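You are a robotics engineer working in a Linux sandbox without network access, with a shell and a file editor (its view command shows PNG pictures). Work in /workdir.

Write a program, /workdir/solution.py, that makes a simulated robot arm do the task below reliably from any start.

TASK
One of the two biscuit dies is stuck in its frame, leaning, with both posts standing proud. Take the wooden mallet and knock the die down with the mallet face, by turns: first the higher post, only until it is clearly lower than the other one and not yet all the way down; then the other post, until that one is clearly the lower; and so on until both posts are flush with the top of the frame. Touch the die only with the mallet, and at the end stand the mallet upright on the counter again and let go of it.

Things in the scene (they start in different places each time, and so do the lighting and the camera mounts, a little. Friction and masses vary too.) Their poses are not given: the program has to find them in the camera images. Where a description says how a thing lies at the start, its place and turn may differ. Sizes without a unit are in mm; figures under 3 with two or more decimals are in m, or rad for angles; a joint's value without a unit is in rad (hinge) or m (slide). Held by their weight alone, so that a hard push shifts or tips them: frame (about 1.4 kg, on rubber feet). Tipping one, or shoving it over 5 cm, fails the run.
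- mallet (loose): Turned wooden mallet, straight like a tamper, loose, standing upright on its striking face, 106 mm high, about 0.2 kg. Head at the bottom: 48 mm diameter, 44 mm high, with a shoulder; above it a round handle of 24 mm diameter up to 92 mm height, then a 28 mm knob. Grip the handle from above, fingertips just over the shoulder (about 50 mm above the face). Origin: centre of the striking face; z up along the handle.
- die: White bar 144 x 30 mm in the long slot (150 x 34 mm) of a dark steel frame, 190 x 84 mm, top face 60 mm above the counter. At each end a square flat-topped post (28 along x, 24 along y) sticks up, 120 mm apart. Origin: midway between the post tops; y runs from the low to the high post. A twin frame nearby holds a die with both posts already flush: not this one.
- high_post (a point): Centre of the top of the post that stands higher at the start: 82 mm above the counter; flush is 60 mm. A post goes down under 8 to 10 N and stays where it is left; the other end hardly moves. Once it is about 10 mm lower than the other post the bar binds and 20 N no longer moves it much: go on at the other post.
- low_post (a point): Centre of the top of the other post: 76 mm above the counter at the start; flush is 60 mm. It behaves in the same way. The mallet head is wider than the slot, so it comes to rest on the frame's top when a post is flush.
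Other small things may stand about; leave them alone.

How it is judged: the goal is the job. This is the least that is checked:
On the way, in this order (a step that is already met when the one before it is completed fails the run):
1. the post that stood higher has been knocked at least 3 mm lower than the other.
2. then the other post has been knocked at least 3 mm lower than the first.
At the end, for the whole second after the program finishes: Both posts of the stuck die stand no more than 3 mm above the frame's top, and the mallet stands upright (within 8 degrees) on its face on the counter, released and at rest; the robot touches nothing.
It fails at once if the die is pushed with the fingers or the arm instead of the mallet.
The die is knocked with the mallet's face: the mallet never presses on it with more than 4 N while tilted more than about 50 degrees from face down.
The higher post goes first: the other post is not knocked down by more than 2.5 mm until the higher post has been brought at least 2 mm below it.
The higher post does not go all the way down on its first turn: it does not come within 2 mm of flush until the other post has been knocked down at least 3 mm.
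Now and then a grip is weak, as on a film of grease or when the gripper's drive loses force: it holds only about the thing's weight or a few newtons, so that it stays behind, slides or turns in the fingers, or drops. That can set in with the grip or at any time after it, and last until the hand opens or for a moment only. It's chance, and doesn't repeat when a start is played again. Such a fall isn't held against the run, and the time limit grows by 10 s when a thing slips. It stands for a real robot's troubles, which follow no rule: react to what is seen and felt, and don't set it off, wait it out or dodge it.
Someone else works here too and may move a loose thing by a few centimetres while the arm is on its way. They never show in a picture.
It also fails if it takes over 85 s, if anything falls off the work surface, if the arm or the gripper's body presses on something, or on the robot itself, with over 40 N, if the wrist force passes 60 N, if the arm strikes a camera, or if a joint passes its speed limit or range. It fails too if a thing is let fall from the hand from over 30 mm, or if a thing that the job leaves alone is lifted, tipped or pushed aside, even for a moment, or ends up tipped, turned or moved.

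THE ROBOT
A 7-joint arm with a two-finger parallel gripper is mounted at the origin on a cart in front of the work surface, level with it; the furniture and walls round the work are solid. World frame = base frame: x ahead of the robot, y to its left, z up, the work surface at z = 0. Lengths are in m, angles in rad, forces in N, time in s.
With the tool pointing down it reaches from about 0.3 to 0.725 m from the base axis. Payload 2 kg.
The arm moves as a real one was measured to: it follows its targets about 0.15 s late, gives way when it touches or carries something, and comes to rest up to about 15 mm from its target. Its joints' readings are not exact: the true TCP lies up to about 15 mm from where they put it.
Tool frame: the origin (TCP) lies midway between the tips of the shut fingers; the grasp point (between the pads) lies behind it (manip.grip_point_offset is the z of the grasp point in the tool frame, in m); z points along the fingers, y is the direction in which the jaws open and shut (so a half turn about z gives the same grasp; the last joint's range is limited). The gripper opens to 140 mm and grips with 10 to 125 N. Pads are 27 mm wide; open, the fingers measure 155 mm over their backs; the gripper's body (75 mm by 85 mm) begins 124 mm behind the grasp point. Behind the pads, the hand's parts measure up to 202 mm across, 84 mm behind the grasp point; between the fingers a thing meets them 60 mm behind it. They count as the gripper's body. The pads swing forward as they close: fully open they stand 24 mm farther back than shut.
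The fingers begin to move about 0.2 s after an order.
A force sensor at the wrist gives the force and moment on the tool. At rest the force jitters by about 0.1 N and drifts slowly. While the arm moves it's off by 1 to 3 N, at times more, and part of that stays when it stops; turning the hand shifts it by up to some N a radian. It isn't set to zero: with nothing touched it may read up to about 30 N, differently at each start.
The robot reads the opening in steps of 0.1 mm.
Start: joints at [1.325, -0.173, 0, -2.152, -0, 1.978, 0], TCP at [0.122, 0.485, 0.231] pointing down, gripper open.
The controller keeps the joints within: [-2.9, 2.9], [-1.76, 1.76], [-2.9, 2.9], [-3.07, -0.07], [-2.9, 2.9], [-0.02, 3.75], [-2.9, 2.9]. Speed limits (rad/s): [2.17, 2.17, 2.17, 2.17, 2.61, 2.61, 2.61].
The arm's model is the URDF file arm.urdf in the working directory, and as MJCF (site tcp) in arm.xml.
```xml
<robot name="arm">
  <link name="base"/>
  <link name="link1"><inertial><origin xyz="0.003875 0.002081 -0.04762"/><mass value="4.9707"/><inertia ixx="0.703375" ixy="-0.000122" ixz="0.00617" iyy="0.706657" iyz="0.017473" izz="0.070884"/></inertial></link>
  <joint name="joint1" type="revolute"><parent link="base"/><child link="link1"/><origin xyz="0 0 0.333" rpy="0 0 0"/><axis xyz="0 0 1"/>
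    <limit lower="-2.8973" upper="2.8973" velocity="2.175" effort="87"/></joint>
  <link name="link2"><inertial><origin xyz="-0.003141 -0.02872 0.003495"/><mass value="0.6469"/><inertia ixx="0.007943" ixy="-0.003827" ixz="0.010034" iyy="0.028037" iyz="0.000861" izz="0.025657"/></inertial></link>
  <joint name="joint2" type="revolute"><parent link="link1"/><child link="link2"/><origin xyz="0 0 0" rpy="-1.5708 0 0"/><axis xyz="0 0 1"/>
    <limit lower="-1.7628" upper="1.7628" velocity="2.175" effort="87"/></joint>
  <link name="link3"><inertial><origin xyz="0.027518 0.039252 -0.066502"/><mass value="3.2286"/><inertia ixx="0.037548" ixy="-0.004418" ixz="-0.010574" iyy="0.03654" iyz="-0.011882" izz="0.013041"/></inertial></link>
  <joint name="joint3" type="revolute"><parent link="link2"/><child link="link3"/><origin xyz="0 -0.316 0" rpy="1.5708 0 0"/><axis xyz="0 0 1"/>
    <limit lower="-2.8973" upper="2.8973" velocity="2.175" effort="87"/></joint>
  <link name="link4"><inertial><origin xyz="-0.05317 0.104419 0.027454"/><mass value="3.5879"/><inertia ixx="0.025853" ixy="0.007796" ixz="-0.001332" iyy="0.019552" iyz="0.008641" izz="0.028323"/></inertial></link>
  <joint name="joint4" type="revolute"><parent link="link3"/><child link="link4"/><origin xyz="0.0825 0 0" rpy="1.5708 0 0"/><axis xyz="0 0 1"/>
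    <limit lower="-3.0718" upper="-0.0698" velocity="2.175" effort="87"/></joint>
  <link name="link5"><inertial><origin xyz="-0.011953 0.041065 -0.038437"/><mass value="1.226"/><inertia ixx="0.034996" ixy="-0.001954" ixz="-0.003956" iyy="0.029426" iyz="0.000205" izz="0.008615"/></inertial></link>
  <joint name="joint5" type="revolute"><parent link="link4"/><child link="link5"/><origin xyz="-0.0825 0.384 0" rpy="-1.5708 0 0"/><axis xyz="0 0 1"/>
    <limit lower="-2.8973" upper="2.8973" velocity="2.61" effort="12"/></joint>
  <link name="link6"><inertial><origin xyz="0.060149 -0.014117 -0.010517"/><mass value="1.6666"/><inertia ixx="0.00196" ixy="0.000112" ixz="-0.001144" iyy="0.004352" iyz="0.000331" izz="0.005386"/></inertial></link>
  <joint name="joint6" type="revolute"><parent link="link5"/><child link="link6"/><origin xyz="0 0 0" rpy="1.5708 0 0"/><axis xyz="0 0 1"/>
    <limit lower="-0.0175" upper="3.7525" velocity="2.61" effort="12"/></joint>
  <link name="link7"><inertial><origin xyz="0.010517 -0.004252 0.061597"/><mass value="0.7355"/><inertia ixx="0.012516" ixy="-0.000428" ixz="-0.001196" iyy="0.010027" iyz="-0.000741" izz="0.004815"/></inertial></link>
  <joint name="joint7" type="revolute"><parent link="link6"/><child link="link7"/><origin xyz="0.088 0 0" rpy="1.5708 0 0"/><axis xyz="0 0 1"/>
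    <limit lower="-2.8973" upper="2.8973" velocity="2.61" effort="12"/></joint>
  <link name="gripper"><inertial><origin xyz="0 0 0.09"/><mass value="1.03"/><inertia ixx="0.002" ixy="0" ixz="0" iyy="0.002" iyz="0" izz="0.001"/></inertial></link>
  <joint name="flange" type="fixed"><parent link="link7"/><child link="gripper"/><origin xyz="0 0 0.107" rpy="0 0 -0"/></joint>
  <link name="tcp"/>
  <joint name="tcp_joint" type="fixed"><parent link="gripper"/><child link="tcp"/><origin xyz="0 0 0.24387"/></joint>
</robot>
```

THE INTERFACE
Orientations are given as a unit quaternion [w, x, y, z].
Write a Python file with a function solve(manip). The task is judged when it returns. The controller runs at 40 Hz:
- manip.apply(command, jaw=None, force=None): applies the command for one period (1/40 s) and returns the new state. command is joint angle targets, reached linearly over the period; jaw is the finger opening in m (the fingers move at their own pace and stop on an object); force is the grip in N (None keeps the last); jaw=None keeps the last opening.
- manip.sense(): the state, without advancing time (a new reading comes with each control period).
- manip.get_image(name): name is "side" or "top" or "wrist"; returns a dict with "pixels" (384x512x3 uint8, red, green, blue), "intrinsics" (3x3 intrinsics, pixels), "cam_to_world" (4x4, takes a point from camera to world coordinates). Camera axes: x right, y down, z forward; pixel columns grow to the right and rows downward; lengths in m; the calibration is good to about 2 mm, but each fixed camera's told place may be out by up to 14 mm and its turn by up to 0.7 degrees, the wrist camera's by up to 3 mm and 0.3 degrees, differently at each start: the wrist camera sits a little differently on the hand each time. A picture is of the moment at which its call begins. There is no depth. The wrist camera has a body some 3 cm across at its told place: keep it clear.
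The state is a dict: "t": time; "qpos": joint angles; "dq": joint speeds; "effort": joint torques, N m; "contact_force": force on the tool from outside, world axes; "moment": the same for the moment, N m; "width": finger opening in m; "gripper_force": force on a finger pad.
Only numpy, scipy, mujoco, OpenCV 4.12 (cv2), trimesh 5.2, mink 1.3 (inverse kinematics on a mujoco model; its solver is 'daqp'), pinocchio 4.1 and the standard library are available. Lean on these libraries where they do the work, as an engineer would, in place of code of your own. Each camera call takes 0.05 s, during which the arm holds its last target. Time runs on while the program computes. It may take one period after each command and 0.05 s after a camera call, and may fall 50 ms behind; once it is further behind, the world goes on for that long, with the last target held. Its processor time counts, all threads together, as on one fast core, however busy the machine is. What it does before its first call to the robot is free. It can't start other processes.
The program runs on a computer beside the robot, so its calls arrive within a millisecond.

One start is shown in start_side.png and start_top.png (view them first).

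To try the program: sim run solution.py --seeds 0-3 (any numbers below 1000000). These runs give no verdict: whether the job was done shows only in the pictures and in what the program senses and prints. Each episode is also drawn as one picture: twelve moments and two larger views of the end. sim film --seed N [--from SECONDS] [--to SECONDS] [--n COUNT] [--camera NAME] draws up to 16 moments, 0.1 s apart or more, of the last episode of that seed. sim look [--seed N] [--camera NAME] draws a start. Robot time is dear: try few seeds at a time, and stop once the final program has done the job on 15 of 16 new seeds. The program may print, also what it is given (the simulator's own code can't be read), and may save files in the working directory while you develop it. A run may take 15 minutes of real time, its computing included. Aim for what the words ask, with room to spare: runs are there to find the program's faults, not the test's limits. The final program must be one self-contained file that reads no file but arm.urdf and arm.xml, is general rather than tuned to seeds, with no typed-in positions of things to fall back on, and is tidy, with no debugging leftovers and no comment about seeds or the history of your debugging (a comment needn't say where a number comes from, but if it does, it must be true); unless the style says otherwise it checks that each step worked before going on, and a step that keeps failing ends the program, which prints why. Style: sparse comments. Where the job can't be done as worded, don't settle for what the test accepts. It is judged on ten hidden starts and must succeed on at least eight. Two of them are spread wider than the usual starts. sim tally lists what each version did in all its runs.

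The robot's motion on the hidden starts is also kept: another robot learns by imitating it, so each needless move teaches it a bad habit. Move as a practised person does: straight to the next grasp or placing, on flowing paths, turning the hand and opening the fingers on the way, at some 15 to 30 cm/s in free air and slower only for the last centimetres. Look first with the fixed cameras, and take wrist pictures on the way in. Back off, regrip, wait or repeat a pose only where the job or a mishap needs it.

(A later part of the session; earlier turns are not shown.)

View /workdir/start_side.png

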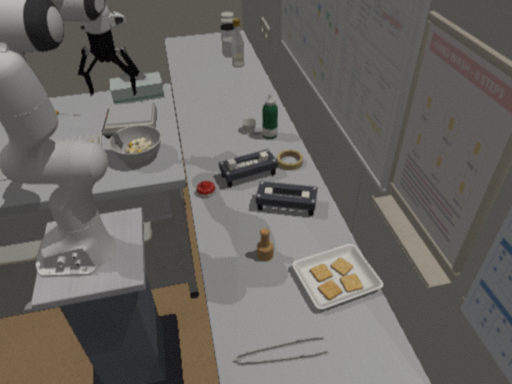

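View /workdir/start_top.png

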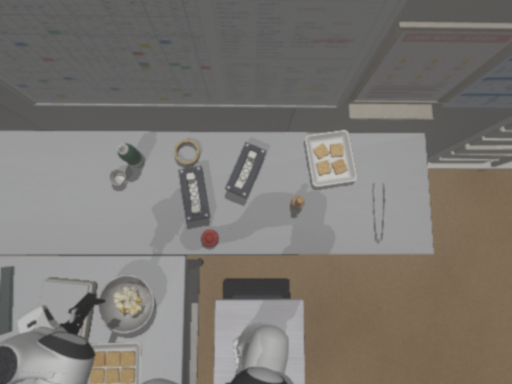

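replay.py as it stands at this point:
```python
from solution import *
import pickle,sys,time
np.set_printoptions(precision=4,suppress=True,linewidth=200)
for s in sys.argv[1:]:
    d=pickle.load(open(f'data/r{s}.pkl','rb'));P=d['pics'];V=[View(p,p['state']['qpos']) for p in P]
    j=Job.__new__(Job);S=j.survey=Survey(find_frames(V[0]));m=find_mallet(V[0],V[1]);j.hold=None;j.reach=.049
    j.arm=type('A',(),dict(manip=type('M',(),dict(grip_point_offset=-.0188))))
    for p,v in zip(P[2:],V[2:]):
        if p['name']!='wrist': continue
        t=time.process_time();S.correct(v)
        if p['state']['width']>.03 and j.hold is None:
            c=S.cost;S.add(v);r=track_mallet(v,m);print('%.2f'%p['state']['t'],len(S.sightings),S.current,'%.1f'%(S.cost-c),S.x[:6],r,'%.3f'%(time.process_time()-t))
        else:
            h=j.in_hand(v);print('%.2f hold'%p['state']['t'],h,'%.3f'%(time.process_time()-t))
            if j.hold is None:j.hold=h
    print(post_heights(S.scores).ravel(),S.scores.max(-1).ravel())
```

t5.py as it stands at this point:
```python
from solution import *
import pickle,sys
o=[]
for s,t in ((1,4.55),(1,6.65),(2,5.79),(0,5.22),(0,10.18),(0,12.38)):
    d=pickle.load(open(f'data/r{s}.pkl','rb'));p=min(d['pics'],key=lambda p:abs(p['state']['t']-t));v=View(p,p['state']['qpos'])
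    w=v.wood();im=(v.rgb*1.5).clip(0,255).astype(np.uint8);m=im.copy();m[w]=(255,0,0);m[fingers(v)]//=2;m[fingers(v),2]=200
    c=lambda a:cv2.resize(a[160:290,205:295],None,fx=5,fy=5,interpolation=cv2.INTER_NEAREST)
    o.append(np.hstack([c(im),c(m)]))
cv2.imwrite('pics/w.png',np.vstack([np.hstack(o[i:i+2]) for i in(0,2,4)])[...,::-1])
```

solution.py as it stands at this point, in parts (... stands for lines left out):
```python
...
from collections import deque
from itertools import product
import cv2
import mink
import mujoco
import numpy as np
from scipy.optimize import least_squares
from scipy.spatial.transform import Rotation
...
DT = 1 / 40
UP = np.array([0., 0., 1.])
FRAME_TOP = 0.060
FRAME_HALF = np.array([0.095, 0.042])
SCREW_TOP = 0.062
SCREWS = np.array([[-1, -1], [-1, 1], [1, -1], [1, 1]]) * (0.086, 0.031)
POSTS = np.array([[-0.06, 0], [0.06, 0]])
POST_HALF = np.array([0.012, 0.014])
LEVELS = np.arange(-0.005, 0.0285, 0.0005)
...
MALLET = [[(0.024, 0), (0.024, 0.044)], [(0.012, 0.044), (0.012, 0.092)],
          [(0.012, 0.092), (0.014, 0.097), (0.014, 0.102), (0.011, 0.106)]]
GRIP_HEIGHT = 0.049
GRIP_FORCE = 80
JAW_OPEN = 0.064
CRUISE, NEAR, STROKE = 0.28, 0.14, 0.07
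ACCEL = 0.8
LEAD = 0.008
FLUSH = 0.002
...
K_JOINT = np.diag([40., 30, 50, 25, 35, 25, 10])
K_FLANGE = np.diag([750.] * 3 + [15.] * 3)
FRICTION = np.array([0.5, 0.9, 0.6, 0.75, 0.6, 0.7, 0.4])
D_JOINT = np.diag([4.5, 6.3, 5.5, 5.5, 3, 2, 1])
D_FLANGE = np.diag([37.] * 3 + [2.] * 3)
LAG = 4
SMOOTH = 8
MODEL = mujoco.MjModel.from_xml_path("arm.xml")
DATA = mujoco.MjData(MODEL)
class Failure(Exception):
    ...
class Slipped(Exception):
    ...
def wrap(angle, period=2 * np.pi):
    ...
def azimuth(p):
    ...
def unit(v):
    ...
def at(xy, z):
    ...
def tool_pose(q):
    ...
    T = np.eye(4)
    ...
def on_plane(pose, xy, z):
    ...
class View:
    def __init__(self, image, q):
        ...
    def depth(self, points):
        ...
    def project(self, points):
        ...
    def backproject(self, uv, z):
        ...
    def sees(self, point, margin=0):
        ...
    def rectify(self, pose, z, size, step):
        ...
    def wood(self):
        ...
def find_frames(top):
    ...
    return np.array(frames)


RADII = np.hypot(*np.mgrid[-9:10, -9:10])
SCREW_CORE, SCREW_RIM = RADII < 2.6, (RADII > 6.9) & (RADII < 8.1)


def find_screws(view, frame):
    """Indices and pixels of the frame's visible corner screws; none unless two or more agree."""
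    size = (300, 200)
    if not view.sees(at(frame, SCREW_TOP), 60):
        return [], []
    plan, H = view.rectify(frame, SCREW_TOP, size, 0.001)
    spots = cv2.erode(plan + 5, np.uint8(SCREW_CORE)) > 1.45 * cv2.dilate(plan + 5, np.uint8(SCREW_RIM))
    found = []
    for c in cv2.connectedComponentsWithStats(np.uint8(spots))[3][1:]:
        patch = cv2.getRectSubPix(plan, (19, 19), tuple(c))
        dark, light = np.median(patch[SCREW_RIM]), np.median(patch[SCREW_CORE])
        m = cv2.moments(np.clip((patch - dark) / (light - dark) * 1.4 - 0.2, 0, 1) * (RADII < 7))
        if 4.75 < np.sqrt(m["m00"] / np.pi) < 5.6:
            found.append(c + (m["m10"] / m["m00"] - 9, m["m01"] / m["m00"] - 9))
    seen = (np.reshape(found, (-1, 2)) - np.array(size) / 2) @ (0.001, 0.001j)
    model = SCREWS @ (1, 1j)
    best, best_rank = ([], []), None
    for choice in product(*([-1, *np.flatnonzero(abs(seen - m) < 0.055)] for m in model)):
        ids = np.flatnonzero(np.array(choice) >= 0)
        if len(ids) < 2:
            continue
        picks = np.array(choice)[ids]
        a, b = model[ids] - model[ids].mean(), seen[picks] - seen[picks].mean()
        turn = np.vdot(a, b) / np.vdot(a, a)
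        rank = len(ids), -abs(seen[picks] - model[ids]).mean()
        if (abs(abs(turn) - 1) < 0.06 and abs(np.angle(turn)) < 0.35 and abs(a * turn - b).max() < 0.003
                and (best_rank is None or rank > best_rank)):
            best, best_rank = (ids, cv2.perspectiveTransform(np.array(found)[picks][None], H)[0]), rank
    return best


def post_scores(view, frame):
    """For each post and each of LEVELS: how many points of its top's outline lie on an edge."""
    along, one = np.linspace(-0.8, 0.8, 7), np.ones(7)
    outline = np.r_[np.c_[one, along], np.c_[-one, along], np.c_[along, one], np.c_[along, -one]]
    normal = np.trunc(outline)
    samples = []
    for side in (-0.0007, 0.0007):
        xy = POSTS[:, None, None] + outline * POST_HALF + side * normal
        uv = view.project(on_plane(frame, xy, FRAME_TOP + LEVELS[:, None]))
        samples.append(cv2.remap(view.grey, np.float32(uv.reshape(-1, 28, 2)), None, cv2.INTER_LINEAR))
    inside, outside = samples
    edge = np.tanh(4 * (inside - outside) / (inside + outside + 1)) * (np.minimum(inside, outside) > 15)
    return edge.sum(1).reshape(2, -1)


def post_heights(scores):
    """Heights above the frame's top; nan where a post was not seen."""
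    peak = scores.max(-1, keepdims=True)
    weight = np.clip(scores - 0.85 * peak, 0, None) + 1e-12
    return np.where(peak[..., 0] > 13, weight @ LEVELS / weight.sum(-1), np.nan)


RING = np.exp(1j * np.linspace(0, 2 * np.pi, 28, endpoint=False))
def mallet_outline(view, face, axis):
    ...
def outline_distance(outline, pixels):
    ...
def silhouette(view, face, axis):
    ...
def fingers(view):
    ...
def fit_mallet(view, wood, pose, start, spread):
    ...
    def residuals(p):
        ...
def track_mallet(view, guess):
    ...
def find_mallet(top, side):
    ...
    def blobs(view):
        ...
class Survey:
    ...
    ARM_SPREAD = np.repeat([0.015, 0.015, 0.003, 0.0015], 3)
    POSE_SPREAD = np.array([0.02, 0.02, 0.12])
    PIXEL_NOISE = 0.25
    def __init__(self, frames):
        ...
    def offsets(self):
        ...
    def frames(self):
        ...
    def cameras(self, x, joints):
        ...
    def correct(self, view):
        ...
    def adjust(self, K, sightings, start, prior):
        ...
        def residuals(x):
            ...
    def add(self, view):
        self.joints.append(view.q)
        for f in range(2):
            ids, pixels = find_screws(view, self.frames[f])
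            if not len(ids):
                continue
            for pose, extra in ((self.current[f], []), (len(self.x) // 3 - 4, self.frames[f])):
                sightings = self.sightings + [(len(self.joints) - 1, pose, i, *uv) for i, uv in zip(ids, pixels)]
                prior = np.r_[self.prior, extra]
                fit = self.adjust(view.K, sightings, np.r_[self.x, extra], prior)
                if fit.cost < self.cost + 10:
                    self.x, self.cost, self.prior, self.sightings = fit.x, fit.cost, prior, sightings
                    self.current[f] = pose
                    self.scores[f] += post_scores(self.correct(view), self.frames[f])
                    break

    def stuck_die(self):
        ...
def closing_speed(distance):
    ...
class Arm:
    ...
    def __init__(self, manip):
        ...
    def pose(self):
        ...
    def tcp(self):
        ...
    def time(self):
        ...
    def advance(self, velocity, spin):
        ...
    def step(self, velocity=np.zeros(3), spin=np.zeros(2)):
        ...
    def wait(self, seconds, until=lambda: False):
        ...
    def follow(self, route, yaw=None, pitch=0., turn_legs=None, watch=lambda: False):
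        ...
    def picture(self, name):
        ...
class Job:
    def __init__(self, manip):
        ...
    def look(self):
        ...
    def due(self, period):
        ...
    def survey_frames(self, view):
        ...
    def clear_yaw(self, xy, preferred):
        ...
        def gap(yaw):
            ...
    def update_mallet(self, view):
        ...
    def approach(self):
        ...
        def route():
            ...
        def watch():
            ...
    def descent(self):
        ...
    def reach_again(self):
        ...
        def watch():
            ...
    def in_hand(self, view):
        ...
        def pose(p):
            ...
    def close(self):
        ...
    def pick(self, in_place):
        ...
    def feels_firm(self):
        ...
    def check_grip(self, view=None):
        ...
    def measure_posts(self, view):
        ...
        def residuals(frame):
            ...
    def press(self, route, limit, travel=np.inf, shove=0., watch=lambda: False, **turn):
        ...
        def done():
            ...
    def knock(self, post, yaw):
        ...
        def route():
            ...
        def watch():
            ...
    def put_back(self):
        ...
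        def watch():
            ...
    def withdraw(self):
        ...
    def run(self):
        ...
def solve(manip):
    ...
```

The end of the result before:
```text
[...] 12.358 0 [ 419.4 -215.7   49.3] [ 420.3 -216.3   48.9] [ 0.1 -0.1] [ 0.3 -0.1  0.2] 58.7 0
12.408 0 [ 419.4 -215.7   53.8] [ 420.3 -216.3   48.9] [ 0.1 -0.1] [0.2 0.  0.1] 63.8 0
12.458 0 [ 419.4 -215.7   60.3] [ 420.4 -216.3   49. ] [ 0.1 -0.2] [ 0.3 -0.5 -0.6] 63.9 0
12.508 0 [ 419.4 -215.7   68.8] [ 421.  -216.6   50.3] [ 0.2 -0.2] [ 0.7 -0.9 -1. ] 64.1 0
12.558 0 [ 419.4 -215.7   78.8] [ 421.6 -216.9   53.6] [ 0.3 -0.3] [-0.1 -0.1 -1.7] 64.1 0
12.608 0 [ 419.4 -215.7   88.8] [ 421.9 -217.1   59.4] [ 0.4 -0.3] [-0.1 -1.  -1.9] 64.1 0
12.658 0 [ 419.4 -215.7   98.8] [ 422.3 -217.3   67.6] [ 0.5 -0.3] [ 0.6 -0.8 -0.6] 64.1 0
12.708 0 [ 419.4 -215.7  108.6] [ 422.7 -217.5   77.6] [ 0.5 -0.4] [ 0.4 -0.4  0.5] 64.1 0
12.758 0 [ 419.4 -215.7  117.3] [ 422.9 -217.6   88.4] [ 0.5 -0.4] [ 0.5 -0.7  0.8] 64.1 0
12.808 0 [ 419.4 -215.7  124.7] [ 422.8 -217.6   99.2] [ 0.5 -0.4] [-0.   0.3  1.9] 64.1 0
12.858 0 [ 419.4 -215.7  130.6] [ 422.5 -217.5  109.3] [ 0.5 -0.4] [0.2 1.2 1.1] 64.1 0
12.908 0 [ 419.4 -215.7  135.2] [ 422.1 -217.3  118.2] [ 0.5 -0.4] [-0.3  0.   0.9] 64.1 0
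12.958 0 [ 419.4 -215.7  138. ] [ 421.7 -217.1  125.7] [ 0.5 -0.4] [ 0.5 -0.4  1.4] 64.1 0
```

```bash
cd /workdir; cat > t6.py <<'E'
from solution import *
import pickle,sys
np.set_printoptions(precision=4,suppress=True,linewidth=200)
d=pickle.load(open(f'data/r{sys.argv[1]}.pkl','rb'));P=d['pics'];V=[View(p,p['state']['qpos']) for p in P]
S=Survey(find_frames(V[0]));o=[]
for v in V[2:10]:
    S.correct(v);im=v.rgb.copy()
    for f in S.frames:
        for u in v.project(on_plane(f,SCREWS,SCREW_TOP)): cv2.circle(im,tuple(np.int32(u).tolist()),3,(255,255,0),1)
        for u in find_screws(v,f)[1]: cv2.circle(im,tuple(np.int32(u).tolist()),7,(255,0,0),1)
    S.add(v);print(S.frames.ravel(),S.cost,len(S.sightings));o.append(im)
cv2.imwrite('pics/w.png',np.vstack([np.hstack(o[:4]),np.hstack(o[4:])])[...,::-1])
E
python t6.py 1
```

View /workdir/pics/w.png

```text
[0.406  0.27   1.5708 0.544  0.099  1.0472] 0.0 0
[0.406  0.27   1.5708 0.544  0.099  1.0472] 0.0 0
[0.4208 0.2601 1.8569 0.544  0.099  1.0472] 4.434833865397895 2
[0.4178 0.2616 1.8782 0.544  0.099  1.0472] 8.460214900047138 4
[0.4166 0.2617 1.8854 0.544  0.099  1.0472] 9.732066335817798 6
[0.4166 0.2617 1.8854 0.544  0.099  1.0472] 9.732066335817798 6
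[0.4166 0.2617 1.8854 0.544  0.099  1.0472] 9.732066335817798 6
[0.4166 0.2617 1.8854 0.544  0.099  1.0472] 9.732066335817798 6
```

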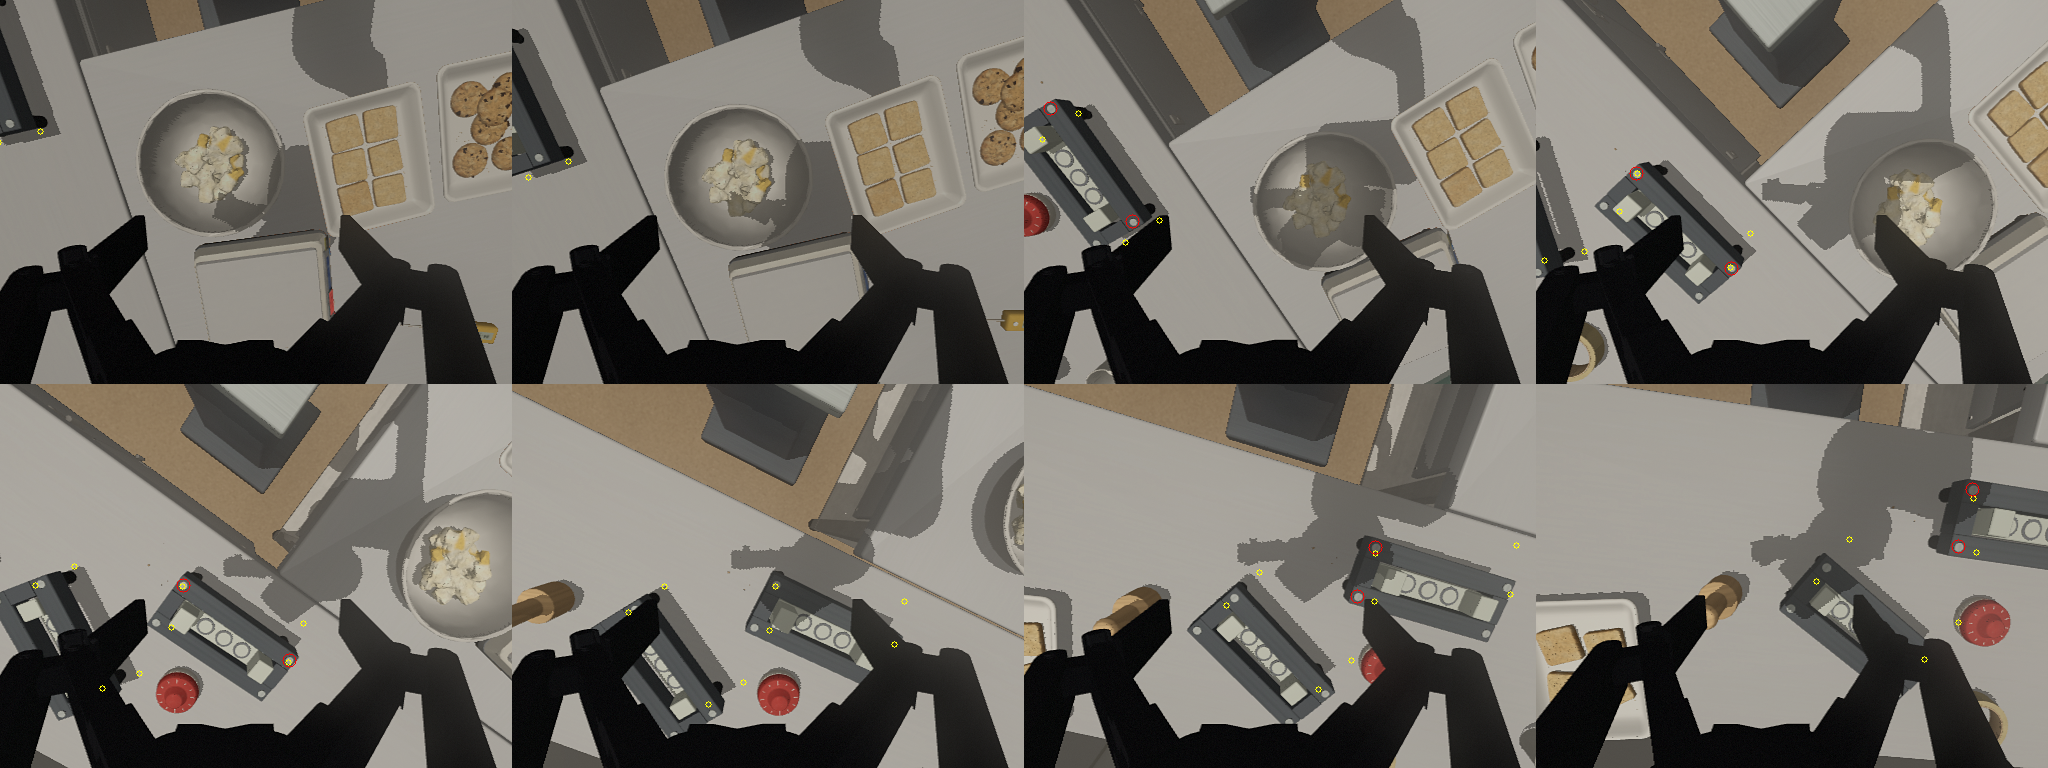

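```bash
cd /workdir; python - <<'E'
s=open('solution.py').read()
a=s.index("def find_screws"); b=s.index("def post_scores")
s=s[:a]+'''def find_screws(view, frame):
    """Indices and pixels of the frame's visible corner screws; none unless two or more agree."""
    size = (340, 230)
    if not view.sees(at(frame, SCREW_TOP), 60):
        return [], []
    plan, H = view.rectify(frame, SCREW_TOP, size, 0.001)
    spots = cv2.erode(plan, np.uint8(SCREW_CORE)) > 1.2 * cv2.dilate(plan + 3, np.uint8(SCREW_RIM))
    found = []
    for c in cv2.connectedComponentsWithStats(np.uint8(spots))[3][1:]:
        patch = cv2.getRectSubPix(plan, (19, 19), tuple(c))
        dark, light = np.median(patch[SCREW_RIM]), np.median(patch[SCREW_CORE])
        m = cv2.moments(np.clip((patch - dark) / (light - dark) * 1.4 - 0.2, 0, 1) * (RADII < 7))
        STAT.append((light/dark, np.sqrt(m["m00"] / np.pi)))
        if 4.6 < np.sqrt(m["m00"] / np.pi) < 5.7:
            found.append(c + (m["m10"] / m["m00"] - 9, m["m01"] / m["m00"] - 9))
    seen = (np.reshape(found, (-1, 2)) - np.array(size) / 2) @ (0.001, 0.001j)
    model = SCREWS @ (1, 1j)
    best, best_cost = ([], []), 0.
    for choice in product(*([-1, *np.flatnonzero(abs(seen - m) < 0.075)] for m in model)):
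        ids = np.flatnonzero(np.array(choice) >= 0)
        picks = np.array(choice)[ids]
        if len(ids) < 2 or len(set(picks)) < len(ids):
            continue
        a, b = model[ids] - model[ids].mean(), seen[picks] - seen[picks].mean()
        turn = np.vdot(a, b) / np.vdot(a, a)
        shift = seen[picks].mean() - turn * model[ids].mean()
        cost = (abs(shift) / 0.025) ** 2 + (np.angle(turn) / 0.1) ** 2 + ((abs(turn) - 1) / 0.025) ** 2
        cost -= 15 * (len(ids) - 1)
        if cost < best_cost and abs(a * turn - b).max() < 0.003:
            best, best_cost = (ids, cv2.perspectiveTransform(np.array(found)[picks][None], H)[0]), cost
    return best


'''+s[b:]
s=s.replace("RADII = ","STAT=[]\nRADII = ")
s=s.replace("    return edge.sum(1).reshape(2, -1)","    scores = edge.sum(1).reshape(2, -1)\n    return scores * (scores.max(1, keepdims=True) > 11)")
s=s.replace("peak[..., 0] > 13","peak[..., 0] > 0")
s=s.replace('''                if fit.cost < self.cost + 10:
''','''                if fit.cost > self.cost + 10:
                    continue
                view.T = self.cameras(fit.x, [view.q])[0]
                scores = post_scores(view, fit.x[12:].reshape(-1, 3)[pose])
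                if scores.any() or len(ids) > 2:
''').replace('''                    self.scores[f] += post_scores(self.correct(view), self.frames[f])
                    break
''','''                    self.scores[f] += scores
                self.correct(view)
                break
''')
open('solution.py','w').write(s)
E
cat >> replay.py <<'E'
A=np.array(STAT);print(np.histogram(A[:,0],np.arange(1.2,3.3,.1))[0],np.histogram(A[:,1],np.arange(3.5,6.5,.1))[0])
print([ (S.x[12:].reshape(-1,3))])
E
OMP_NUM_THREADS=1 OPENBLAS_NUM_THREADS=1 python replay.py 0 1 2 | grep -v hold
```

```text
0.20 0 [0, 1] 0.0 [0. 0. 0. 0. 0. 0.] None 0.004
0.33 0 [0, 1] 0.0 [0. 0. 0. 0. 0. 0.] None 0.002
0.65 2 [0, 1] 1.0 [ 0.0136  0.0003 -0.0114  0.0064  0.0002 -0.0023] None 0.012
0.97 5 [0, 1] 1.6 [ 0.0136 -0.0053 -0.0069  0.018   0.0063 -0.0143] None 0.011
1.30 5 [0, 1] 0.0 [ 0.0136 -0.0053 -0.0069  0.018   0.0063 -0.0143] None 0.002
1.60 11 [0, 1] 1.4 [ 0.005  -0.0053 -0.0092  0.0243  0.0023 -0.0231] None 0.019
1.93 15 [0, 1] 1.0 [ 0.0032 -0.0016 -0.0097  0.0267  0.0011 -0.026 ] None 0.012
2.23 22 [0, 1] 1.1 [ 0.0015  0.0024 -0.0126  0.0278  0.0031 -0.0278] None 0.020
2.55 28 [0, 1] 0.4 [ 0.0022  0.0029 -0.012   0.0279  0.0029 -0.0282] None 0.018
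2.85 31 [0, 1] 0.3 [ 0.0018  0.0026 -0.0124  0.0278  0.0031 -0.0283] [ 0.5056 -0.2568] 0.019
3.17 34 [0, 1] 1.2 [ 0.0044  0.0028 -0.0093  0.0281  0.0019 -0.0278] [ 0.5052 -0.2543] 0.020
3.48 34 [0, 1] 0.0 [ 0.0044  0.0028 -0.0093  0.0281  0.0019 -0.0278] [ 0.5051 -0.253 ] 0.012
3.80 36 [0, 1] 0.1 [ 0.0045  0.001  -0.0092  0.0279  0.0019 -0.0276] [ 0.5049 -0.2549] 0.021
4.12 36 [0, 1] 0.0 [ 0.0045  0.001  -0.0092  0.0279  0.0019 -0.0276] [ 0.5039 -0.2562] 0.010
4.45 36 [0, 1] 0.0 [ 0.0045  0.001  -0.0092  0.0279  0.0019 -0.0276] [ 0.5043 -0.2558] 0.009
4.78 36 [0, 1] 0.0 [ 0.0045  0.001  -0.0092  0.0279  0.0019 -0.0276] [ 0.5041 -0.2561] 0.008
[0.0219 0.016  0.0003 0.0001] [ 81.809   95.0312 116.066  116.1401]
0.21 0 [0, 1] 0.0 [0. 0. 0. 0. 0. 0.] None 0.002
0.58 0 [0, 1] 0.0 [0. 0. 0. 0. 0. 0.] None 0.002
0.96 2 [0, 1] 1.9 [ 0.0116  0.0029 -0.01    0.0131  0.0041 -0.0025] None 0.010
1.33 6 [0, 1] 0.6 [ 0.0067 -0.0028 -0.0092  0.0177  0.0054 -0.0097] None 0.011
1.71 12 [0, 1] 1.7 [ 0.0032 -0.0009 -0.0104  0.0219  0.0047 -0.0163] None 0.021
2.08 12 [0, 1] 0.0 [ 0.0032 -0.0009 -0.0104  0.0219  0.0047 -0.0163] [ 0.5446 -0.1018] 0.021
2.48 18 [0, 1] 1.7 [ 0.0032  0.0062 -0.0106  0.0253  0.0045 -0.0212] [ 0.5454 -0.0953] 0.032
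2.88 20 [0, 1] 0.6 [ 0.0047  0.0056 -0.0093  0.025   0.0042 -0.0213] [ 0.5451 -0.0972] 0.021
3.28 20 [0, 1] 0.0 [ 0.0047  0.0056 -0.0093  0.025   0.0042 -0.0213] [ 0.5433 -0.0967] 0.011
3.66 20 [0, 1] 0.0 [ 0.0047  0.0056 -0.0093  0.025   0.0042 -0.0213] [ 0.5437 -0.0953] 0.013
4.03 20 [0, 1] 0.0 [ 0.0047  0.0056 -0.0093  0.025   0.0042 -0.0213] None 0.015
[ 0.0217  0.0155 -0.      0.0001] [79.5225 78.7083 42.1871 23.6109]
0.21 0 [0, 1] 0.0 [0. 0. 0. 0. 0. 0.] None 0.002
0.58 0 [0, 1] 0.0 [0. 0. 0. 0. 0. 0.] None 0.002
0.96 0 [0, 1] 0.0 [0. 0. 0. 0. 0. 0.] None 0.002
1.33 2 [0, 1] 0.4 [ 0.0062  0.0027 -0.0046  0.0027 -0.0021 -0.0015] None 0.011
1.71 8 [0, 1] 1.4 [ 0.0024 -0.0038 -0.0066  0.0139 -0.0016 -0.012 ] None 0.024
2.08 12 [0, 1] 0.5 [ 0.0011 -0.007  -0.0089  0.0155  0.0009 -0.0176] None 0.019
2.48 16 [0, 1] 1.7 [ 0.0039 -0.0099 -0.0048  0.0168 -0.0022 -0.0223] [ 0.4192 -0.2182] 0.022
2.88 20 [2, 1] 0.6 [ 0.0037 -0.0084 -0.0055  0.0168 -0.0014 -0.022 ] [ 0.4193 -0.2168] 0.039
3.28 24 [2, 1] 0.3 [ 0.0043 -0.0102 -0.0053  0.0161 -0.0009 -0.0213] [ 0.4191 -0.2174] 0.024
3.66 26 [2, 1] 0.4 [ 0.0035 -0.0054 -0.0059  0.0177 -0.0011 -0.0227] [ 0.4194 -0.2135] 0.027
4.03 26 [2, 1] 0.0 [ 0.0035 -0.0054 -0.0059  0.0177 -0.0011 -0.0227] [ 0.4196 -0.214 ] 0.011
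4.43 26 [2, 1] 0.0 [ 0.0035 -0.0054 -0.0059  0.0177 -0.0011 -0.0227] [ 0.42   -0.2142] 0.012
[ 0.0222  0.0158 -0.0002  0.0004] [ 74.7041 120.0073  39.235   41.5214]
[ 0  0  0  0  6  5  1 13  8  4  6  9 36 17  1  0  0  0  0  0] [ 0  0  0  0  0  0  0  1  0  1  1  0  0  4 14 47 21 11  5  2  0  0  1  0  1  0  0  0  0]
[array([[ 0.4947, -0.0488,  1.7246],
       [ 0.5146,  0.3577,  2.1047],
       [ 0.5112, -0.0579,  1.7245]])]
```

```bash
cd /workdir; cat > t5.py <<'E'
from solution import *
import pickle,sys
o=[]
for s,t in ((1,4.03),(1,3.66)):
    d=pickle.load(open(f'data/r{s}.pkl','rb'));p=min(d['pics'],key=lambda p:abs(p['state']['t']-t));v=View(p,p['state']['qpos'])
    w=v.wood();im=v.rgb.copy();m=im.copy();m[w]=(255,0,0);m[fingers(v)]//=2;m[fingers(v),2]=200
    c=lambda a:cv2.resize(a[140:300,170:330],None,fx=4,fy=4,interpolation=cv2.INTER_NEAREST)
    o.append(np.hstack([c(im),c(m)]));print(np.percentile(v.grey,80),v.grey[215:260:5,295])
cv2.imwrite('pics/w.png',np.vstack(o)[...,::-1])
E
python t5.py
```

View /workdir/pics/w.png

```text
172.0 [41. 42. 38. 40. 39. 38. 36. 36. 34.]
167.0 [42. 43. 43. 42. 41. 39. 40. 38. 37.]
```

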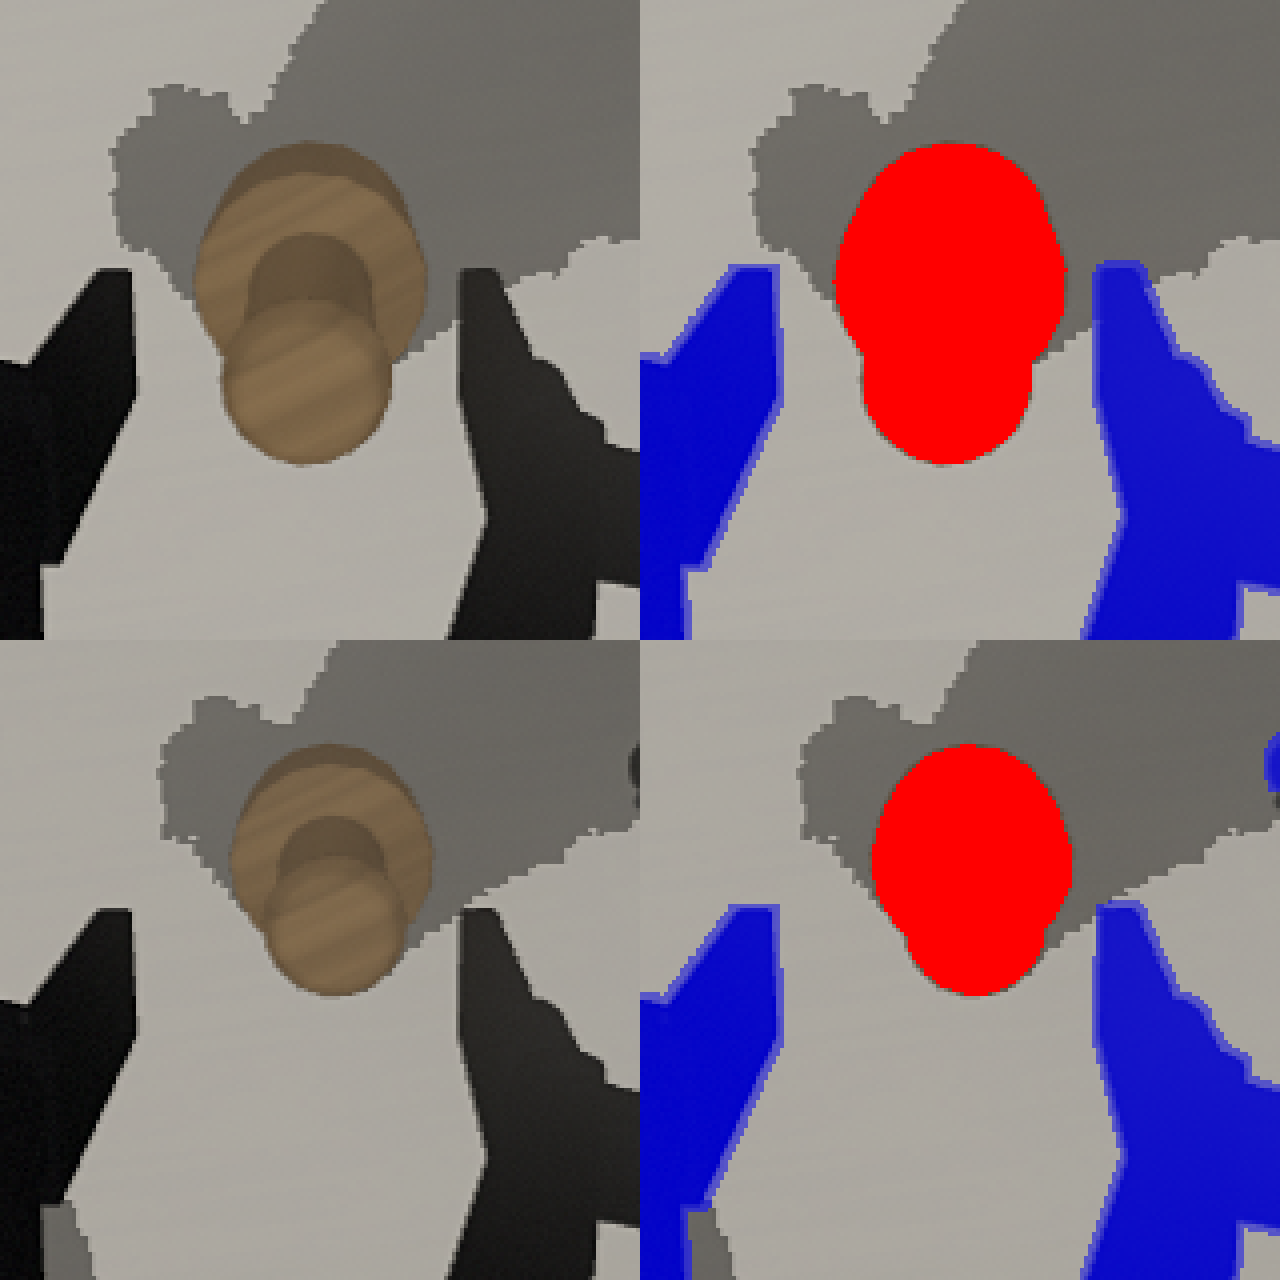

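```bash
cd /workdir; cat > t7.py <<'E'
import solution as SS
from solution import *
import pickle,sys
np.set_printoptions(precision=4,suppress=True,linewidth=200)
ls=SS.least_squares
for s in sys.argv[1:]:
  SS.least_squares=ls
  d=pickle.load(open(f'data/r{s}.pkl','rb'));P=d['pics'];V=[View(p,p['state']['qpos']) for p in P]
  S=Survey(find_frames(V[0]));m=find_mallet(V[0],V[1]);W=[]
  for p,v in zip(P[2:],V[2:]):
    if p['state']['width']<.03:break
    S.add(S.correct(v));W.append(v)
  def spy(*a,**k):
    r=ls(*a,**k);print('   ',r.x,r.nfev,r.status,np.mean(abs(r.fun)<1.3).round(2),np.median(r.fun).round(2),np.median(abs(r.fun)).round(2),end=' |');return r
  SS.least_squares=spy
  for v in W[-5:]:
    r=track_mallet(S.correct(v),m)
    if r is not None:m=r
    fit_mallet(v,v.wood(),lambda p:(p,UP),at(m,0),np.full(3,.02));print()
E
python t7.py 0 1 2
```

```text
    [ 0.5045 -0.254 ] 4 2 0.84 -0.47 0.51 |    [ 0.507  -0.2608 -0.0142] 6 2 1.0 -0.1 0.33 |
    [ 0.5049 -0.2549] 5 2 0.9 -0.22 0.38 |    [ 0.5071 -0.2588 -0.0134] 6 2 1.0 -0.06 0.29 |
    [ 0.504  -0.2563] 3 2 0.81 -0.69 0.69 |    [ 0.5072 -0.2575 -0.0121] 7 2 1.0 -0.01 0.18 |
    [ 0.5043 -0.2558] 3 2 0.78 -0.87 0.87 |    [ 0.5068 -0.2578 -0.0091] 5 2 1.0 -0.01 0.29 |
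    [ 0.5041 -0.2561] 3 2 0.82 -0.98 0.98 |    [ 0.5064 -0.2577 -0.007 ] 6 2 1.0 0.02 0.35 |
    [ 0.5453 -0.0957] 4 2 1.0 -0.02 0.26 |    [ 0.5491 -0.0997 -0.0096] 4 2 1.0 0.0 0.25 |
    [ 0.5451 -0.0972] 3 2 0.9 -0.31 0.38 |    [ 0.5488 -0.099  -0.0149] 6 2 1.0 -0.01 0.27 |
    [ 0.5433 -0.0967] 3 2 0.69 -0.77 0.77 |    [ 0.5476 -0.0966 -0.0162] 7 2 1.0 0.01 0.23 |
    [ 0.5437 -0.0953] 3 2 0.79 -0.39 0.54 |    [ 0.5465 -0.0966 -0.0118] 7 2 1.0 0.04 0.27 |
    [ 0.5431 -0.096 ] 4 2 0.59 -1.08 1.08 |    [ 0.5462 -0.0969 -0.0085] 8 2 1.0 -0.03 0.24 |
    [ 0.4198 -0.2156] 3 2 0.79 -0.9 0.9 |    [ 0.4218 -0.2225 -0.0153] 6 2 1.0 -0.13 0.27 |
    [ 0.42  -0.215] 4 2 0.71 -0.87 0.87 |    [ 0.4223 -0.219  -0.0157] 7 2 1.0 -0.02 0.25 |
    [ 0.4194 -0.2135] 3 2 0.78 -0.33 0.39 |    [ 0.4228 -0.2167 -0.0153] 5 2 1.0 -0.05 0.19 |
    [ 0.4197 -0.214 ] 3 2 0.74 -0.95 0.95 |    [ 0.4226 -0.2158 -0.0099] 6 2 1.0 0.0 0.24 |
    [ 0.42   -0.2142] 3 2 0.67 -1.06 1.06 |    [ 0.4227 -0.2158 -0.0077] 5 2 1.0 -0.01 0.33 |
```

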